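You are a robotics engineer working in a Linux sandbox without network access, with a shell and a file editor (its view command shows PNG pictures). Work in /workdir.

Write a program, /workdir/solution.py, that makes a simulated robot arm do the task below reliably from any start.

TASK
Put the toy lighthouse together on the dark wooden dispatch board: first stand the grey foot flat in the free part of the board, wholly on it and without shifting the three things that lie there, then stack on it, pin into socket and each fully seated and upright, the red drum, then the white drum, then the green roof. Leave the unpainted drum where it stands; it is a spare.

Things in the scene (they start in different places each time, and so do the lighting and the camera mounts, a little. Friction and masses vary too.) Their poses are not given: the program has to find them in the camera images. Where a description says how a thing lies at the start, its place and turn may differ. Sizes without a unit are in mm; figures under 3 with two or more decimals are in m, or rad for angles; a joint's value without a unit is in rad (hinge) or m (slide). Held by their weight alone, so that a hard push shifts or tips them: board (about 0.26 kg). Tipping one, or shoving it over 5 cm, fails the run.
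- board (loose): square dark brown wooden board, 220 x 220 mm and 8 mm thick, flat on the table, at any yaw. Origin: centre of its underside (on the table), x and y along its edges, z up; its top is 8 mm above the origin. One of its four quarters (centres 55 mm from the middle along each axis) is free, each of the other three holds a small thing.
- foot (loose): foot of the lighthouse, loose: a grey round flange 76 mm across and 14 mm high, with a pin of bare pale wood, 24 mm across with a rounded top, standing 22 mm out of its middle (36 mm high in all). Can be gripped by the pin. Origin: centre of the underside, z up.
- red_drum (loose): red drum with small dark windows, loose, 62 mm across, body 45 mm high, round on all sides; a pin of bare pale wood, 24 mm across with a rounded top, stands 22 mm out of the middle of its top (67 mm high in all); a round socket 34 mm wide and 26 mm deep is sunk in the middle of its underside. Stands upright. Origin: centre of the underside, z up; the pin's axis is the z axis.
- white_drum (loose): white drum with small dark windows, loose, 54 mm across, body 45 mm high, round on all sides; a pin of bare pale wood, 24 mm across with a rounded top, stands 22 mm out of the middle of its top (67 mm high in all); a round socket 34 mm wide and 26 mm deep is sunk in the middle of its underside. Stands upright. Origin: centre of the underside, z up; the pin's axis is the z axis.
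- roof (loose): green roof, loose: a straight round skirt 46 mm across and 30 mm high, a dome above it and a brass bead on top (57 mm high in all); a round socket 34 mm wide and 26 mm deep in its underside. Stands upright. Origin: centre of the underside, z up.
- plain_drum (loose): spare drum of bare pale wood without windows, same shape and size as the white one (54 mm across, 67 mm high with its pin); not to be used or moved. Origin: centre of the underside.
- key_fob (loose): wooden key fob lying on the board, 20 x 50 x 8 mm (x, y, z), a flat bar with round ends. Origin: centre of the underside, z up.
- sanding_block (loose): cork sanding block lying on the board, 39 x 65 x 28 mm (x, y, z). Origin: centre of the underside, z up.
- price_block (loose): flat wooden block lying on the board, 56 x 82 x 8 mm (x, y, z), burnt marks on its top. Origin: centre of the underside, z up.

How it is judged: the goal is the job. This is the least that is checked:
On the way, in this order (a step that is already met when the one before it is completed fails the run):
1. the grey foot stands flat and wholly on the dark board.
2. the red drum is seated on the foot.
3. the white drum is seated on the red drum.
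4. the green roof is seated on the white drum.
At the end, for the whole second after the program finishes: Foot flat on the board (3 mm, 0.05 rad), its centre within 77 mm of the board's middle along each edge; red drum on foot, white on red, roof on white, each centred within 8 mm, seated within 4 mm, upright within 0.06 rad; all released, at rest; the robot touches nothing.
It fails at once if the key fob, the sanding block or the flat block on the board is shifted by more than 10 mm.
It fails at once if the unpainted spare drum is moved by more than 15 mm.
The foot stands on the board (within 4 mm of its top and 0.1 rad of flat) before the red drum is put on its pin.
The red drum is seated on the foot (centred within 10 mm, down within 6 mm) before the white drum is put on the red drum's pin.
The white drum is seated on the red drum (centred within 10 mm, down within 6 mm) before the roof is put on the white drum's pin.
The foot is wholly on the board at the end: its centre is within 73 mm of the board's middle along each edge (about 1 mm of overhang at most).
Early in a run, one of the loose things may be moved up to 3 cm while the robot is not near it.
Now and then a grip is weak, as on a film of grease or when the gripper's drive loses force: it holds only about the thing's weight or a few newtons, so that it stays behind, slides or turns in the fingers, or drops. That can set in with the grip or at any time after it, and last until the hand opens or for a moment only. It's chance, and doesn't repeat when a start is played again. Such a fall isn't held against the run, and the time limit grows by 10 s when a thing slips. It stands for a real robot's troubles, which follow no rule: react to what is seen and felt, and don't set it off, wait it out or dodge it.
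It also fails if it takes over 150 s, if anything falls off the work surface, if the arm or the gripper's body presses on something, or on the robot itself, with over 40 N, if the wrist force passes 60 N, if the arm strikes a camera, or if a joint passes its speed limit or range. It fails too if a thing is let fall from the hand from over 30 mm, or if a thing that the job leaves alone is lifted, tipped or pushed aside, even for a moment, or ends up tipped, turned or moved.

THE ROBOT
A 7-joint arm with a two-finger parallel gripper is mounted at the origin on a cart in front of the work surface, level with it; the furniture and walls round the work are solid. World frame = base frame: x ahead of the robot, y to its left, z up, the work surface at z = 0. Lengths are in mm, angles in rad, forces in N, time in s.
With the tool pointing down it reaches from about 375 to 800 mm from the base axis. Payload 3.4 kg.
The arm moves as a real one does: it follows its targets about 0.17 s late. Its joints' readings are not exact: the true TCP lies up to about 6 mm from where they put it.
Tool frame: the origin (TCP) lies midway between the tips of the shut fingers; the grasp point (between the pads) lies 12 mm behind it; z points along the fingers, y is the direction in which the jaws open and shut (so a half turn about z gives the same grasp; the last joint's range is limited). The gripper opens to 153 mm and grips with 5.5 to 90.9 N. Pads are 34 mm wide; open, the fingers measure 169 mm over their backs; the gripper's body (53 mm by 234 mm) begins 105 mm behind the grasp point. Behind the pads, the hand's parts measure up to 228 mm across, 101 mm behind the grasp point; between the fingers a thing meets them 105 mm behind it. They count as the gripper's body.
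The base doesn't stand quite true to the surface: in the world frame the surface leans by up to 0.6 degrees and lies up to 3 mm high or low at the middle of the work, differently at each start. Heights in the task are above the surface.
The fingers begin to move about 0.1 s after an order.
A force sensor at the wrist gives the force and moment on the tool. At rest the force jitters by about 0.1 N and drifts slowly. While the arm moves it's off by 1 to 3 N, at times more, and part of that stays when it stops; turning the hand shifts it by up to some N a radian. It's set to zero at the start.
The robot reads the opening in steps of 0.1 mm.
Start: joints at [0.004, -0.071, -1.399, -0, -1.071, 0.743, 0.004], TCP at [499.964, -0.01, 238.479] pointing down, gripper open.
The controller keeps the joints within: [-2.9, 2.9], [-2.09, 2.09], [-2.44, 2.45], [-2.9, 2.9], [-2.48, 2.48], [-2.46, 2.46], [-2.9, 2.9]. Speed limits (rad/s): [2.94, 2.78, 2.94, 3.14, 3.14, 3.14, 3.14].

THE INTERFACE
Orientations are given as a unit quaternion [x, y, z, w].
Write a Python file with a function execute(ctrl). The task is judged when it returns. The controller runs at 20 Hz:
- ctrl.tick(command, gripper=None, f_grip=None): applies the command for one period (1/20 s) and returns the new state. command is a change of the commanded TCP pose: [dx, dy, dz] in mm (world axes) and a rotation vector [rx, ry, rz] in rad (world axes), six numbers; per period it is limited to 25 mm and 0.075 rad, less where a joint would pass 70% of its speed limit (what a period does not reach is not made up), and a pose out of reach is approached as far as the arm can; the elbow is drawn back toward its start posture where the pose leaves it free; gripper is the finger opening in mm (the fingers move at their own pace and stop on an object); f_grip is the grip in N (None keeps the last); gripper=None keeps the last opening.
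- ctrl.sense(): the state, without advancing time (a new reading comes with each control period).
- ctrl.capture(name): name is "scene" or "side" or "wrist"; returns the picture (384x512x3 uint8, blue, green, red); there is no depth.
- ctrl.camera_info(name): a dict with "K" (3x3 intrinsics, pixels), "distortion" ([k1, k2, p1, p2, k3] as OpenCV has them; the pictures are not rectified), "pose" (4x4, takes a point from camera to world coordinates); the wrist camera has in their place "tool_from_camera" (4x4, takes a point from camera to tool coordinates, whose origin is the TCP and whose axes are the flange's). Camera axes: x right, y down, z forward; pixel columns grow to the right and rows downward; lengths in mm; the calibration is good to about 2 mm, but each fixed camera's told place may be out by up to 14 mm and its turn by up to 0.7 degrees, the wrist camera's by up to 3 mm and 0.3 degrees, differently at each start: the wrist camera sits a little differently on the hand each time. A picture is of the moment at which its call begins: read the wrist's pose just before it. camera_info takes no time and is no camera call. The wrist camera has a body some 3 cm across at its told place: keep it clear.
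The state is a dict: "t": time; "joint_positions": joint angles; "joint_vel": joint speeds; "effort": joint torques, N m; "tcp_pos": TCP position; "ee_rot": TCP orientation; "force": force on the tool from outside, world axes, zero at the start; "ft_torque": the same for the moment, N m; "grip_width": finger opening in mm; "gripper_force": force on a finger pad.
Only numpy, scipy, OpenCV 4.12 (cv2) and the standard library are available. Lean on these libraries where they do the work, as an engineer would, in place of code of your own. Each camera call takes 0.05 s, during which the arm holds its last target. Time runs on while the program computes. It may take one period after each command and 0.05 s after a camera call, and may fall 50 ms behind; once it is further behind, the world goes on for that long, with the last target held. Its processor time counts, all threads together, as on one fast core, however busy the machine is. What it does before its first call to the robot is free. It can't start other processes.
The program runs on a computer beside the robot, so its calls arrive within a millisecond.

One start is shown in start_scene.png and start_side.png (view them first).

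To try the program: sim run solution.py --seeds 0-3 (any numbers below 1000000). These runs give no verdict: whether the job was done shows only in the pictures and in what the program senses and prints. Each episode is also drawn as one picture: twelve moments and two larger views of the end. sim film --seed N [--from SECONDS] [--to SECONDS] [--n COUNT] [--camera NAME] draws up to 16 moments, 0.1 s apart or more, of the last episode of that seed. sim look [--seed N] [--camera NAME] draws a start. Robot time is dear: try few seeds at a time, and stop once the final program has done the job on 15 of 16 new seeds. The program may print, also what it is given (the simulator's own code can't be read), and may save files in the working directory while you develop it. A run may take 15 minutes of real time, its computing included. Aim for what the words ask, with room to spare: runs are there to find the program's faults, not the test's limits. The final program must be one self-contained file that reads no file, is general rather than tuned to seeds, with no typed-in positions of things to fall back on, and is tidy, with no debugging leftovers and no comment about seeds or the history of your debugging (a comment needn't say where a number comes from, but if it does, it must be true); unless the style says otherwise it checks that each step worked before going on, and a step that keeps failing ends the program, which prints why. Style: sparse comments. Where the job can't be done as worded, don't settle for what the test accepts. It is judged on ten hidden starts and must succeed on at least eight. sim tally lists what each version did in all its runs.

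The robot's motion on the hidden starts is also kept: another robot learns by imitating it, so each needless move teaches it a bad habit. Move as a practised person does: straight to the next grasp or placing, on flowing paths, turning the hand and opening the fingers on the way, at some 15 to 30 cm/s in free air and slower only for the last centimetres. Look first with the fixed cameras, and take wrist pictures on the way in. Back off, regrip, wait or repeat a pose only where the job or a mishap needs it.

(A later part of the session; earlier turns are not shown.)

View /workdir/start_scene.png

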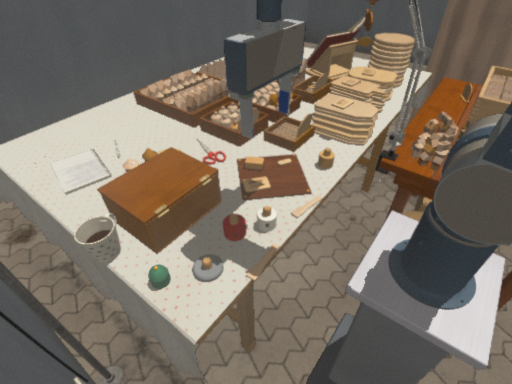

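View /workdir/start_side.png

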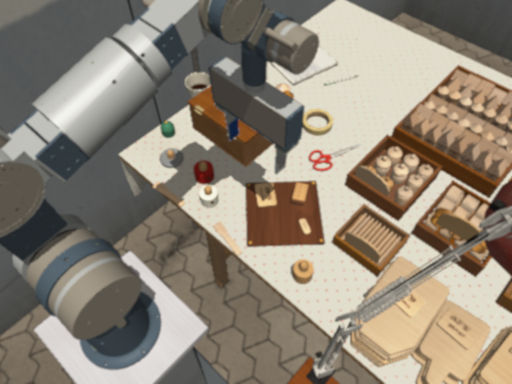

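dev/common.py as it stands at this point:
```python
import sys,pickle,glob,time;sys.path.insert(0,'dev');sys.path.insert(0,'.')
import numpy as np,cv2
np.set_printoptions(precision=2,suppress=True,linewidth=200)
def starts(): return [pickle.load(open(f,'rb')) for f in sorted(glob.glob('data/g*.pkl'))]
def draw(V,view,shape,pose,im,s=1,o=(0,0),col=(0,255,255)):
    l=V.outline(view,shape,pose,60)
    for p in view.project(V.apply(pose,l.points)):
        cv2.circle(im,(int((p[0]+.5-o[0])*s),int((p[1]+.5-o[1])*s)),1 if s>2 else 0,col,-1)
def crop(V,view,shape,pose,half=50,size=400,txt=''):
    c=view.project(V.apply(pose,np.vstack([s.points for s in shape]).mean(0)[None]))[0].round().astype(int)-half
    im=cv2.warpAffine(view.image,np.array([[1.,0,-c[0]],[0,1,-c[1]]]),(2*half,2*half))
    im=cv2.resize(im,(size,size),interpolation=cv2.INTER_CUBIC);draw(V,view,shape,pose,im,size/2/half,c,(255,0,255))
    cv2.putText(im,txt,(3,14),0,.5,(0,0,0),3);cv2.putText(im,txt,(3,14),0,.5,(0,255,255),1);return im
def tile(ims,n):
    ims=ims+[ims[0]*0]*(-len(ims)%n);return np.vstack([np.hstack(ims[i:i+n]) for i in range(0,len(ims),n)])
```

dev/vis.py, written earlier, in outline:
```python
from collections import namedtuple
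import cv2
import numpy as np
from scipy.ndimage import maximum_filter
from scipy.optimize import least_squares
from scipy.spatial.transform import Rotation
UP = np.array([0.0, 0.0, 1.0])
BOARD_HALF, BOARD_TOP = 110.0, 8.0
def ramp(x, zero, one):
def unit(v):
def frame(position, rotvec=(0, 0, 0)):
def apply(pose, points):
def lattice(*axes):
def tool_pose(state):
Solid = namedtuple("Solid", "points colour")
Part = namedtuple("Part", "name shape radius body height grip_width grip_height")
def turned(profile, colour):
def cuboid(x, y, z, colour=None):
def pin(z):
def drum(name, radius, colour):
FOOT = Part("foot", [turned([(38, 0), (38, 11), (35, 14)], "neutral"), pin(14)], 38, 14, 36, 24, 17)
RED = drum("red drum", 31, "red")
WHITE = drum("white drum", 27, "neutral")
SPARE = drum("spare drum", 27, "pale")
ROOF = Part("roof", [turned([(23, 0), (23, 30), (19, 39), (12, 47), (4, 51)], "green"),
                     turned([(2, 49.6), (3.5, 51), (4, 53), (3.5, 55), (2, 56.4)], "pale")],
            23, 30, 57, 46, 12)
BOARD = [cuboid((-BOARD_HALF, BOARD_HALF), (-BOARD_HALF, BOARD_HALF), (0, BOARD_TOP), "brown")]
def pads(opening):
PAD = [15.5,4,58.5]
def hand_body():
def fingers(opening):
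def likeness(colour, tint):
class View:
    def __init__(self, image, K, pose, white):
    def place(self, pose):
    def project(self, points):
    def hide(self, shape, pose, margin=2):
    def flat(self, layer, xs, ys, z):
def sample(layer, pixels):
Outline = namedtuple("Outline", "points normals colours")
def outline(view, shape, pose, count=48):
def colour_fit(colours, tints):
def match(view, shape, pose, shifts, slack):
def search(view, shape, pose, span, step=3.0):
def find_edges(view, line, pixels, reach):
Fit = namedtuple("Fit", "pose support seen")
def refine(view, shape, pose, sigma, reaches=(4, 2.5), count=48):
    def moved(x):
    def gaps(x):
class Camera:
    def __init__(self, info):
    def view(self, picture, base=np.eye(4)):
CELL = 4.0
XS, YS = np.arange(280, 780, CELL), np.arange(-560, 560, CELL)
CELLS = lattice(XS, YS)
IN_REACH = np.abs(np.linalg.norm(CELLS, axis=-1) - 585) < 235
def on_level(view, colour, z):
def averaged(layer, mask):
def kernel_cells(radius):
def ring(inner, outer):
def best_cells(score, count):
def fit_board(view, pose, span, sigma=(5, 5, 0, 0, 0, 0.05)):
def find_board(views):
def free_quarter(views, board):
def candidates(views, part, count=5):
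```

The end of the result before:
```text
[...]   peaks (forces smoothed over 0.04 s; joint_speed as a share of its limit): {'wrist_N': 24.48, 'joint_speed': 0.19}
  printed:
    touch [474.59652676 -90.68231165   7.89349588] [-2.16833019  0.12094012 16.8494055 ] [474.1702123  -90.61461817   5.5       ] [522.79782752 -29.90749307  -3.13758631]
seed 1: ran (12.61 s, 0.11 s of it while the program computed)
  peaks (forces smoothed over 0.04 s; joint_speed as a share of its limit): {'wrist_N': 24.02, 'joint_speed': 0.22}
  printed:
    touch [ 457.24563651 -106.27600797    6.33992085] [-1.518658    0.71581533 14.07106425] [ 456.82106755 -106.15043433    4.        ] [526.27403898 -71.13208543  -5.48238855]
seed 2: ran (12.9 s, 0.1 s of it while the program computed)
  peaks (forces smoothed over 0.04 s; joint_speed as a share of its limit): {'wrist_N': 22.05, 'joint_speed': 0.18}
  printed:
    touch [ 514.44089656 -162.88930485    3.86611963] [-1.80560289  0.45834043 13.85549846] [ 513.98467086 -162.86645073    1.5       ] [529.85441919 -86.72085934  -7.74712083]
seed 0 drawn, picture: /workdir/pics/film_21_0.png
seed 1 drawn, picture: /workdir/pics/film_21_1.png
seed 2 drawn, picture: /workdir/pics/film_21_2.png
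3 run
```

```bash
cd /workdir; cat > dev/t_cal.py <<'E'
from common import *
import vis as V
for f in sorted(glob.glob('data/c*.pkl')):
    L=pickle.load(open(f,'rb'));print('touch z',L['touch']['tcp_pos'][2]-8);ims=[]
    for s,im in L['p']:
        c=V.Camera(L['info']['wrist']);T=V.tool_pose(s);v=c.view(im,T);v.hide([V.hand_body()],T)
        w=s['grip_width'];g=V.refine(v,V.pads(w),T,(4,4,4,0,0,.005),(9,4,2.5));v.hide(V.fingers(w),T)
        b=V.refine(v,V.BOARD,L['B'],(5,5,8,0,0,.05),(8,4,2.5),100)
        print(s['tcp_pos'],round(w,1),'pad',(np.linalg.inv(T)@g.pose)[:3,3],round(g.support,2),'board',b.pose[:3,3],round(b.support,2),round(b.seen,2))
        im=v.image.copy();im[v.clear==0]//=2;draw(V,v,V.BOARD,b.pose,im);draw(V,v,V.pads(w),g.pose,im);ims.append(im)
cv2.imwrite('pics/z.png',tile(ims,4))
for c,g,s in L['s'][:100]+L['s'][-45:]: print(round(s['t'],2),c,s['tcp_pos']-c,g,round(s['grip_width'],1),s['force'],s['gripper_force'])
E
python3 dev/t_cal.py
```

View /workdir/pics/z.png

```text
touch z -0.10650412237855011
[499.53   0.03 237.82] 152.9 pad [ 2.62  0.64 -3.01] 0.99 board [522.79 -29.91  -3.16] 0.99 1.0
[502.28 -29.78 329.19] 100.0 pad [ 3.02  0.51 -1.96] 0.89 board [522.01 -29.24  -3.51] 1.0 0.98
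[503.58  69.6  261.27] 60.0 pad [3.75 0.36 0.26] 0.61 board [523.1  -31.04  -3.44] 1.0 0.89
[503.03 -32.38 260.51] 60.0 pad [3.74 0.38 0.31] 0.66 board [522.52 -29.38  -3.33] 1.0 0.79
[ 503.28 -149.25  260.75] 60.0 pad [3.78 0.36 0.3 ] 0.62 board [522.08 -27.9   -1.35] 0.98 0.89
[523.73 -30.61 151.34] 30.0 pad [5.61 0.19 4.79] 0.72 board [523.4  -29.72  -2.83] 1.0 0.71
[475.82 -90.37  81.67] 30.0 pad [5.32 0.17 5.02] 0.76 board [523.37 -28.84  -1.87] 0.89 0.7
[475.92 -90.87  23.93] 30.0 pad [5.15 0.16 5.19] 0.84 board [522.7  -29.04  -0.99] 0.93 0.29
touch z -1.6600791475534082
[499.53   0.03 237.82] 152.9 pad [ 2.    3.44 -2.66] 1.0 board [526.27 -71.13  -5.48] 1.0 0.96
[505.92 -70.85 329.46] 100.0 pad [ 2.12  3.39 -1.64] 0.95 board [525.34 -70.16  -5.86] 1.0 0.96
[507.1   28.34 261.26] 60.0 pad [2.99 3.32 0.38] 0.82 board [526.25 -71.6   -5.35] 0.99 0.85
[506.78 -73.65 260.77] 60.0 pad [2.96 3.31 0.39] 0.81 board [525.86 -70.17  -6.01] 1.0 0.83
[ 506.8  -190.46  260.8 ] 60.0 pad [2.88 3.32 0.47] 0.91 board [525.76 -68.55  -5.41] 0.99 0.87
[527.19 -71.83 151.36] 30.0 pad [4.47 3.25 5.26] 0.91 board [526.78 -70.34  -5.47] 0.99 0.72
[ 458.77 -105.99   81.72] 30.0 pad [4.06 3.25 5.43] 0.94 board [527.03 -69.43  -5.56] 1.0 0.6
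[ 458.56 -106.58   23.95] 30.0 pad [4.43 3.25 5.28] 0.92 board [527.32 -69.25  -5.29] 0.94 0.47
touch z -4.133880373037464
[499.53   0.03 237.82] 152.9 pad [ 3.09  0.8  -1.8 ] 0.99 board [529.86 -86.72  -7.76] 1.0 0.96
[509.55 -86.49 329.54] 100.0 pad [ 3.42  0.85 -0.8 ] 0.84 board [529.33 -85.83  -7.91] 0.99 1.0
[510.71  12.93 261.31] 60.0 pad [4.2  0.77 1.3 ] 0.81 board [529.74 -86.99  -7.88] 1.0 0.88
[510.6  -89.21 260.82] 60.0 pad [4.21 0.77 1.28] 0.8 board [529.69 -86.58  -8.32] 1.0 0.85
[ 510.38 -206.08  260.81] 60.0 pad [4.2  0.78 1.29] 0.8 board [529.98 -84.64  -6.27] 0.99 0.84
[530.76 -87.44 151.39] 30.0 pad [5.91 0.6  5.94] 0.78 board [530.43 -85.22  -7.42] 1.0 0.72
[ 514.88 -162.74   81.08] 30.0 pad [5.88 0.59 5.94] 0.77 board [530.56 -84.73  -5.59] 0.91 0.68
[ 515.61 -163.27   23.93] 30.0 pad [6.03 0.59 5.84] 0.84 board [530.63 -84.57  -5.29] 0.95 0.4
0.3 [499.64  -0.91 238.83] [-0.11  0.94 -1.01] 100 152.9 [ 0.1  -0.12  0.  ] 0.0
0.35 [499.98  -3.72 241.81] [-0.44  3.74 -3.98] 100 152.9 [-0.07  0.02 -0.17] 0.0
0.4 [500.52  -8.25 246.62] [-1.02  7.96 -8.43] 100 148.1 [ 0.11  0.5  -0.6 ] 0.0
0.45 [501.24 -14.32 253.07] [ -2.    12.77 -13.55] 100 139.2 [ 0.02  0.77 -1.2 ] 0.0
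0.5 [502.11 -21.65 260.87] [ -2.88  17.47 -18.55] 100 128.9 [-0.22  0.79 -1.29] 0.0
0.55 [503.1  -29.94 269.67] [ -3.48  21.51 -22.78] 100 118.1 [-0.05  1.26 -0.81] 0.0
0.6 [504.15 -38.81 279.09] [ -3.6   24.6  -25.83] 100 107.5 [-0.58  0.91 -1.12] 0.0
0.65 [505.23 -47.88 288.73] [ -3.35  26.6  -27.63] 100 102.6 [-0.52  1.12 -0.49] 0.0
0.7 [506.29 -56.75 298.15] [ -3.12  27.5  -28.3 ] 100 100.9 [ 0.81  0.68 -0.1 ] 0.0
0.75 [507.27 -65.03 306.96] [ -2.99  27.24 -27.81] 100 100.4 [ 0.16 -0.14 -0.55] 0.0
0.8 [508.15 -72.37 314.75] [ -2.56  25.76 -26.09] 100 100.1 [-0.35 -0.04  0.91] 0.0
0.85 [508.87 -78.44 321.2 ] [ -1.87  23.11 -23.17] 100 100.1 [ 0.19 -0.33  0.3 ] 0.0
0.9 [509.41 -82.97 326.02] [ -1.07  19.4  -19.15] 100 100.0 [ 0.42 -0.93  0.72] 0.0
0.95 [509.74 -85.77 328.99] [ -0.22  14.76 -14.22] 100 100.0 [ 0.05 -0.56  0.92] 0.0
1.0 [509.85 -86.72 330.  ] [ 0.68  9.4  -8.59] 100 100.0 [ 0.02 -0.47  1.33] 0.0
1.05 [509.85 -86.72 330.  ] [ 1.48  4.57 -3.52] 100 100.0 [ 0.3  -1.28  1.13] 0.0
1.1 [509.85 -86.72 330.  ] [ 1.93  1.48 -0.37] 100 100.0 [ 0.32 -1.06  1.25] 0.0
1.15 [509.85 -86.72 330.  ] [1.78 0.07 0.88] 100 100.0 [ 0.06 -1.02  1.24] 0.0
1.2 [509.85 -86.72 330.  ] [ 1.1  -0.2   0.79] 100 100.0 [-0.3  -0.26 -0.  ] 0.0
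1.25 [509.85 -86.72 330.  ] [ 0.36 -0.07  0.28] 100 100.0 [-0.11  0.03 -0.01] 0.0
1.3 [509.85 -86.72 330.  ] [-0.15  0.03 -0.26] 100 100.0 [-0.05 -0.11 -0.25] 0.0
1.35 [509.85 -86.72 330.  ] [-0.39  0.12 -0.56] 100 100.0 [-0.08  0.03 -0.31] 0.0
1.4 [509.85 -86.72 330.  ] [-0.4   0.19 -0.56] 100 100.0 [0.13 0.09 0.02] 0.0
1.45 [509.85 -86.72 330.  ] [-0.36  0.22 -0.53] 100 100.0 [-0.01 -0.05  0.06] 0.0
1.5 [509.85 -86.72 330.  ] [-0.31  0.23 -0.46] 100 100.0 [ 0.28 -0.18 -0.25] 0.0
1.6 [509.85 -85.63 329.24] [-0.07 -0.91  0.7 ] 60 100.0 [ 0.12  0.01 -0.04] 0.0
1.65 [509.85 -82.4  326.97] [ 0.06 -4.12  3.14] 60 100.0 [ 0.14 -0.37  0.31] 0.0
1.7 [509.85 -77.17 323.32] [ 0.1 -8.9  6.7] 60 95.1 [-0.35 -0.74  0.38] 0.0
1.75 [509.85 -70.18 318.42] [  0.75 -14.52  10.92] 60 86.3 [-0.12 -1.32  0.5 ] 0.0
1.8 [509.85 -61.72 312.5 ] [  1.68 -20.08  15.06] 60 76.0 [ 0.09 -1.31  0.95] 0.0
1.85 [509.85 -52.17 305.82] [  2.04 -24.82  18.47] 60 66.2 [ 0.36 -1.2   0.68] 0.0
1.9 [509.85 -41.95 298.66] [  1.82 -28.36  20.83] 60 62.2 [-0.19 -1.31  1.74] 0.0
1.95 [509.85 -31.49 291.34] [  1.39 -30.57  22.13] 60 60.7 [-0.87 -0.78  0.48] 0.0
2.0 [509.85 -21.27 284.18] [  0.92 -31.47  22.5 ] 60 60.3 [-0.81  0.05  0.  ] 0.0
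2.05 [509.85 -11.72 277.5 ] [  0.52 -31.08  22.02] 60 60.0 [ 0.25 -0.75  0.32] 0.0
2.1 [509.85  -3.26 271.58] [  0.17 -29.36  20.68] 60 60.0 [ 0.38 -0.05 -0.29] 0.0
2.15 [509.85   3.73 266.68] [ -0.18 -26.33  18.5 ] 60 60.0 [-0.08 -0.15 -0.45] 0.0
2.2 [509.85   8.96 263.03] [ -0.65 -22.05  15.46] 60 60.0 [-0.1   0.99 -0.76] 0.0
2.25 [509.85  12.19 260.76] [ -1.23 -16.79  11.7 ] 60 60.0 [-0.56  0.23 -0.37] 0.0
2.3 [509.85  13.28 260.  ] [ -1.77 -10.81   7.42] 60 60.0 [ 0.36  0.91 -0.81] 0.0
2.35 [509.85  13.28 260.  ] [-1.9  -5.56  3.74] 60 60.0 [-0.05  1.38 -0.82] 0.0
2.4 [509.85  13.28 260.  ] [-1.6  -2.29  1.59] 60 60.0 [-0.35  0.97 -0.57] 0.0
2.45 [509.85  13.28 260.  ] [-1.04 -0.73  0.78] 60 60.0 [-0.13  0.49 -0.67] 0.0
2.5 [509.85  13.28 260.  ] [-0.31 -0.29  0.83] 60 60.0 [-0.05  0.15 -0.2 ] 0.0
2.55 [509.85  13.28 260.  ] [ 0.25 -0.28  1.03] 60 60.0 [-0.05 -0.07 -0.07] 0.0
2.6 [509.85  13.28 260.  ] [ 0.57 -0.29  1.19] 60 60.0 [ 0.06 -0.27  0.09] 0.0
2.65 [509.85  13.28 260.  ] [ 0.72 -0.32  1.25] 60 60.0 [ 0.08 -0.1  -0.05] 0.0
2.7 [509.85  13.28 260.  ] [ 0.77 -0.35  1.27] 60 60.0 [-0.16 -0.33  0.24] 0.0
2.75 [509.85  13.28 260.  ] [ 0.82 -0.35  1.29] 60 60.0 [ 0.11 -0.05 -0.  ] 0.0
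2.8 [509.85  13.28 260.  ] [ 0.85 -0.35  1.31] 60 60.0 [-0.1  -0.02  0.05] 0.0
2.9 [509.85  12.54 260.  ] [0.87 0.38 1.31] 60 60.0 [-0.11 -0.24 -0.03] 0.0
2.95 [509.85  10.31 260.  ] [0.82 2.61 1.24] 60 60.0 [-0.1  -0.33  0.21] 0.0
3.0 [509.85   6.65 260.  ] [0.75 6.07 1.13] 60 60.0 [0.12 0.18 0.23] 0.0
3.05 [509.85   1.58 260.  ] [ 0.68 10.2   1.01] 60 60.0 [-0.02  0.25  0.18] 0.0
3.1 [509.85  -4.82 260.  ] [ 0.64 14.55  0.9 ] 60 60.0 [ 0.03  0.95 -0.23] 0.0
3.15 [509.85 -12.46 260.  ] [ 0.63 18.76  0.82] 60 60.0 [0.47 0.76 0.32] 0.0
3.2 [509.85 -21.23 260.  ] [ 0.62 22.66  0.77] 60 60.0 [-0.26  0.68  0.18] 0.0
3.25 [509.85 -31.03 260.  ] [ 0.6  26.18  0.76] 60 60.0 [-0.19  0.6   0.16] 0.0
3.3 [509.85 -41.72 260.  ] [ 0.5  29.29  0.76] 60 60.0 [0.17 0.15 0.14] 0.0
3.35 [509.85 -53.15 260.  ] [ 0.46 32.02  0.74] 60 60.0 [0.44 0.06 0.49] 0.0
3.4 [509.85 -65.17 260.  ] [ 0.58 34.38  0.72] 60 60.0 [-0.14  0.51  0.2 ] 0.0
3.45 [509.85 -77.62 260.  ] [ 0.74 36.3   0.73] 60 60.0 [-0.19  0.94  0.12] 0.0
3.5 [509.85 -90.32 260.  ] [ 0.75 37.78  0.75] 60 60.0 [-0.06  0.56  0.2 ] 0.0
3.55 [ 509.85 -103.12  260.  ] [ 0.75 38.74  0.78] 60 60.0 [0.49 0.57 0.06] 0.0
3.6 [ 509.85 -115.82  260.  ] [ 0.76 39.19  0.81] 60 60.0 [-0.24  0.18  0.31] 0.0
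3.65 [ 509.85 -128.27  260.  ] [ 0.74 39.06  0.82] 60 60.0 [ 0.13 -0.59 -0.12] 0.0
3.75 [ 509.85 -140.29  260.  ] [ 0.66 26.48  0.81] 60 60.0 [-0.25 -1.43  0.43] 0.0
3.8 [ 509.85 -151.72  260.  ] [ 0.53 28.27  0.78] 60 60.0 [ 0.15 -0.02  0.67] 0.0
3.85 [ 509.85 -162.41  260.  ] [ 0.37 30.21  0.75] 60 60.0 [-0.35  0.47  0.95] 0.0
3.9 [ 509.85 -172.21  260.  ] [ 0.29 30.73  0.75] 60 60.0 [-0.24  0.78  0.41] 0.0
3.95 [ 509.85 -180.99  260.  ] [ 0.29 29.59  0.78] 60 60.0 [0.49 0.43 0.31] 0.0
4.0 [ 509.85 -188.62  260.  ] [ 0.3  27.13  0.8 ] 60 60.0 [ 0.48  0.57 -0.02] 0.0
4.05 [ 509.85 -195.02  260.  ] [ 0.31 23.8   0.81] 60 60.0 [ 1.02 -0.92 -0.5 ] 0.0
4.1 [ 509.85 -200.09  260.  ] [ 0.27 19.93  0.79] 60 60.0 [ 0.12 -1.01 -0.07] 0.0
4.15 [ 509.85 -203.76  260.  ] [ 0.18 15.82  0.76] 60 60.0 [-0.62 -0.61  0.12] 0.0
4.2 [ 509.85 -205.98  260.  ] [ 0.14 11.63  0.72] 60 60.0 [-0.29 -0.62  0.2 ] 0.0
4.25 [ 509.85 -206.72  260.  ] [0.15 7.38 0.66] 60 60.0 [ 0.18 -0.75 -0.06] 0.0
4.3 [ 509.85 -206.72  260.  ] [0.21 3.84 0.61] 60 60.0 [ 0.32 -0.84 -0.03] 0.0
4.35 [ 509.85 -206.72  260.  ] [0.27 1.71 0.57] 60 60.0 [-0.06 -0.62 -0.12] 0.0
4.4 [ 509.85 -206.72  260.  ] [0.29 0.74 0.55] 60 60.0 [ 0.08 -0.32 -0.12] 0.0
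4.45 [ 509.85 -206.72  260.  ] [0.3  0.5  0.56] 60 60.0 [ 0.17 -0.01  0.16] 0.0
4.5 [ 509.85 -206.72  260.  ] [0.3  0.54 0.58] 60 60.0 [0.09 0.36 0.22] 0.0
4.55 [ 509.85 -206.72  260.  ] [0.32 0.61 0.59] 60 60.0 [0.25 0.15 0.17] 0.0
4.6 [ 509.85 -206.72  260.  ] [0.35 0.64 0.6 ] 60 60.0 [0.16 0.14 0.15] 0.0
4.65 [ 509.85 -206.72  260.  ] [0.39 0.66 0.65] 60 60.0 [0.3  0.   0.11] 0.0
4.7 [ 509.85 -206.72  260.  ] [0.45 0.66 0.73] 60 60.0 [0.01 0.03 0.33] 0.0
4.75 [ 509.85 -206.72  260.  ] [0.53 0.64 0.81] 60 60.0 [0.04 0.19 0.13] 0.0
4.85 [ 509.98 -205.98  259.32] [ 0.46 -0.24  1.5 ] 30 60.0 [ 0.3   0.12 -0.01] 0.0
4.9 [ 510.34 -203.78  257.31] [ 0.07 -2.5   3.47] 30 60.0 [-0.01 -0.01 -0.1 ] 0.0
4.95 [ 510.94 -200.18  254.01] [-0.57 -6.04  6.64] 30 55.2 [-0.3  -0.12  0.47] 0.0
5.0 [ 511.76 -195.26  249.5 ] [ -0.99 -10.42  10.29] 30 46.2 [-0.36 -0.63  0.03] 0.0
5.05 [ 512.78 -189.15  243.89] [ -1.13 -14.9   14.  ] 30 36.7 [-0.52 -1.01  0.75] 0.0
5.1 [ 513.98 -181.99  237.33] [ -1.4  -18.9   17.41] 30 32.3 [ 0.38 -1.51  0.18] 0.0
5.15 [ 515.31 -173.96  229.97] [ -1.84 -22.21  20.3 ] 30 30.8 [-0.38 -1.5   0.56] 0.0
5.2 [ 516.76 -165.26  222.  ] [ -2.53 -24.72  22.58] 30 30.3 [ 0.09 -0.84 -0.15] 0.0
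5.25 [ 518.29 -156.11  213.6 ] [ -3.29 -26.55  24.27] 30 30.1 [ 0.36 -0.31  0.58] 0.0
5.3 [ 519.85 -146.72  205.  ] [ -3.91 -27.85  25.48] 30 30.0 [-0.23 -0.32 -0.29] 0.0
5.35 [ 521.42 -137.33  196.4 ] [ -4.5  -28.53  26.17] 30 30.0 [-0.   -0.21 -0.01] 0.0
5.4 [ 522.94 -128.18  188.  ] [ -5.06 -28.58  26.26] 30 30.0 [-0.44  0.61  0.18] 0.0
5.45 [ 524.39 -119.48  180.03] [ -5.24 -27.99  25.76] 30 30.0 [-0.18 -0.61 -0.07] 0.0
9.4 [ 513.98 -162.87   13.  ] [ 0.44 -0.06  2.24] None 30.0 [-0.    0.02  0.28] 0.0
9.45 [ 513.98 -162.87   12.5 ] [ 0.44 -0.07  2.24] None 30.0 [-0.04 -0.02  0.03] 0.0
9.5 [ 513.98 -162.87   12.  ] [ 0.43 -0.05  2.23] None 30.0 [ 0.11 -0.15  0.02] 0.0
9.55 [ 513.98 -162.87   11.5 ] [ 0.44 -0.03  2.23] None 30.0 [-0.02 -0.05  0.17] 0.0
9.6 [ 513.98 -162.87   11.  ] [ 0.44 -0.02  2.23] None 30.0 [ 0.06 -0.34  0.09] 0.0
9.65 [ 513.98 -162.87   10.5 ] [ 0.45 -0.02  2.24] None 30.0 [ 0.13 -0.26  0.28] 0.0
9.7 [ 513.98 -162.87   10.  ] [ 0.44 -0.02  2.22] None 30.0 [ 0.14 -0.15  0.27] 0.0
9.75 [ 513.98 -162.87    9.5 ] [ 0.44 -0.02  2.23] None 30.0 [ 0.12 -0.17  0.31] 0.0
9.8 [ 513.98 -162.87    9.  ] [ 0.44 -0.02  2.23] None 30.0 [ 0.13 -0.2   0.16] 0.0
9.85 [ 513.98 -162.87    8.5 ] [ 0.45 -0.02  2.23] None 30.0 [ 0.   -0.11  0.13] 0.0
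9.9 [ 513.98 -162.87    8.  ] [ 0.44 -0.03  2.23] None 30.0 [-0.01 -0.09  0.1 ] 0.0
9.95 [ 513.98 -162.87    7.5 ] [ 0.45 -0.03  2.23] None 30.0 [-0.04 -0.03 -0.05] 0.0
10.0 [ 513.98 -162.87    7.  ] [ 0.44 -0.02  2.23] None 30.0 [-0.1  -0.06  0.31] 0.0
10.05 [ 513.98 -162.87    6.5 ] [ 0.44 -0.02  2.23] None 30.0 [ 0.08 -0.15  0.39] 0.0
10.1 [ 513.98 -162.87    6.  ] [ 0.45 -0.02  2.23] None 30.0 [ 0.03 -0.07 -0.1 ] 0.0
10.15 [ 513.98 -162.87    5.5 ] [ 0.45 -0.03  2.23] None 30.0 [ 0.03 -0.16 -0.05] 0.0
10.2 [ 513.98 -162.87    5.  ] [ 0.44 -0.02  2.22] None 30.0 [-0.08 -0.26  0.27] 0.0
10.25 [ 513.98 -162.87    4.5 ] [ 0.44 -0.02  2.23] None 30.0 [ 0.03 -0.42 -0.03] 0.0
10.3 [ 513.98 -162.87    4.  ] [ 0.44 -0.02  2.23] None 30.0 [ 0.19 -0.23 -0.07] 0.0
10.35 [ 513.98 -162.87    3.5 ] [ 0.45 -0.02  2.23] None 30.0 [-0.1  -0.09  0.  ] 0.0
10.4 [ 513.98 -162.87    3.  ] [ 0.45 -0.02  2.23] None 30.0 [-0.17 -0.07  0.08] 0.0
10.45 [ 513.98 -162.87    2.5 ] [ 0.45 -0.03  2.23] None 30.0 [-0.01 -0.05  0.05] 0.0
10.5 [ 513.98 -162.87    2.  ] [ 0.45 -0.02  2.23] None 30.0 [-0.09 -0.08  0.15] 0.0
10.55 [ 513.98 -162.87    1.5 ] [ 0.46 -0.02  2.37] None 30.0 [-1.81  0.46 13.86] 6.899033676454565
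10.6 [ 513.98 -162.87    1.5 ] [ 0.47 -0.03  2.32] None 30.0 [-3.54  0.66 19.37] 9.578929639683338
10.65 [ 513.98 -162.87    1.5 ] [ 0.46 -0.03  2.32] None 30.0 [-4.08  0.77 19.46] 9.658590073522646
10.7 [ 513.98 -162.87    1.5 ] [ 0.47 -0.03  2.31] None 30.0 [-4.36  1.02 20.69] 10.312550349044614
10.75 [ 513.98 -162.87    3.02] [ 0.47 -0.03  0.78] 80 30.0 [-4.86  1.04 21.78] 10.930626580375247
10.8 [ 513.98 -162.87    7.36] [ 0.47 -0.03 -3.55] 80 30.0 [-4.61  0.86 21.41] 10.564777003310155
10.85 [ 513.98 -162.87   13.85] [ 0.76 -0.51 -9.85] 80 34.8 [-0.01 -3.43  3.88] 2.0208374108187854
10.9 [ 513.98 -162.87   21.5 ] [  0.62  -0.4  -16.7 ] 80 43.7 [ 0.88 -0.6  -0.33] 0.0
10.95 [ 513.98 -162.87   29.15] [ -0.91   0.19 -21.91] 80 54.0 [ 0.09 -0.15 -1.26] 0.0
11.0 [ 513.98 -162.87   35.64] [ -2.12   0.62 -23.59] 80 64.9 [-0.54  0.2  -1.5 ] 0.0
11.05 [ 513.98 -162.87   39.98] [ -1.83   0.52 -21.02] 80 74.4 [-0.52  0.49 -0.11] 0.0
11.1 [ 513.98 -162.87   41.5 ] [ -0.32   0.05 -14.58] 80 78.0 [-1.06  0.11  0.16] 0.0
11.15 [ 513.98 -162.87   41.5 ] [ 1.67 -0.57 -7.08] 80 79.3 [-0.08  0.2   0.79] 0.0
11.2 [ 513.98 -162.87   41.5 ] [ 3.38 -1.11 -1.42] 80 79.7 [0.47 0.09 1.99] 0.0
11.25 [ 513.98 -162.87   41.5 ] [ 4.1  -1.32  1.71] 80 79.9 [ 0.14 -0.13  1.19] 0.0
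11.3 [ 513.98 -162.87   41.5 ] [ 3.59 -1.18  2.5 ] 80 80.0 [ 0.22 -0.09  1.01] 0.0
11.35 [ 513.98 -162.87   41.5 ] [ 2.45 -0.81  2.12] 80 80.0 [-0.09 -0.2   0.12] 0.0
11.4 [ 513.98 -162.87   41.5 ] [ 1.38 -0.48  1.41] 80 80.0 [ 0.07 -0.19  0.19] 0.0
11.45 [ 513.98 -162.87   41.5 ] [ 0.6  -0.23  0.75] 80 80.0 [-0.08 -0.19 -0.05] 0.0
11.5 [ 513.98 -162.87   41.5 ] [ 0.12 -0.09  0.29] 80 80.0 [-0.17 -0.3  -0.17] 0.0
11.55 [ 513.98 -162.87   41.5 ] [-0.06 -0.03  0.09] 80 80.0 [ 0.06 -0.03  0.03] 0.0
11.6 [ 513.98 -162.87   41.5 ] [-0.08 -0.02  0.05] 80 80.0 [-0.05 -0.12 -0.03] 0.0
```

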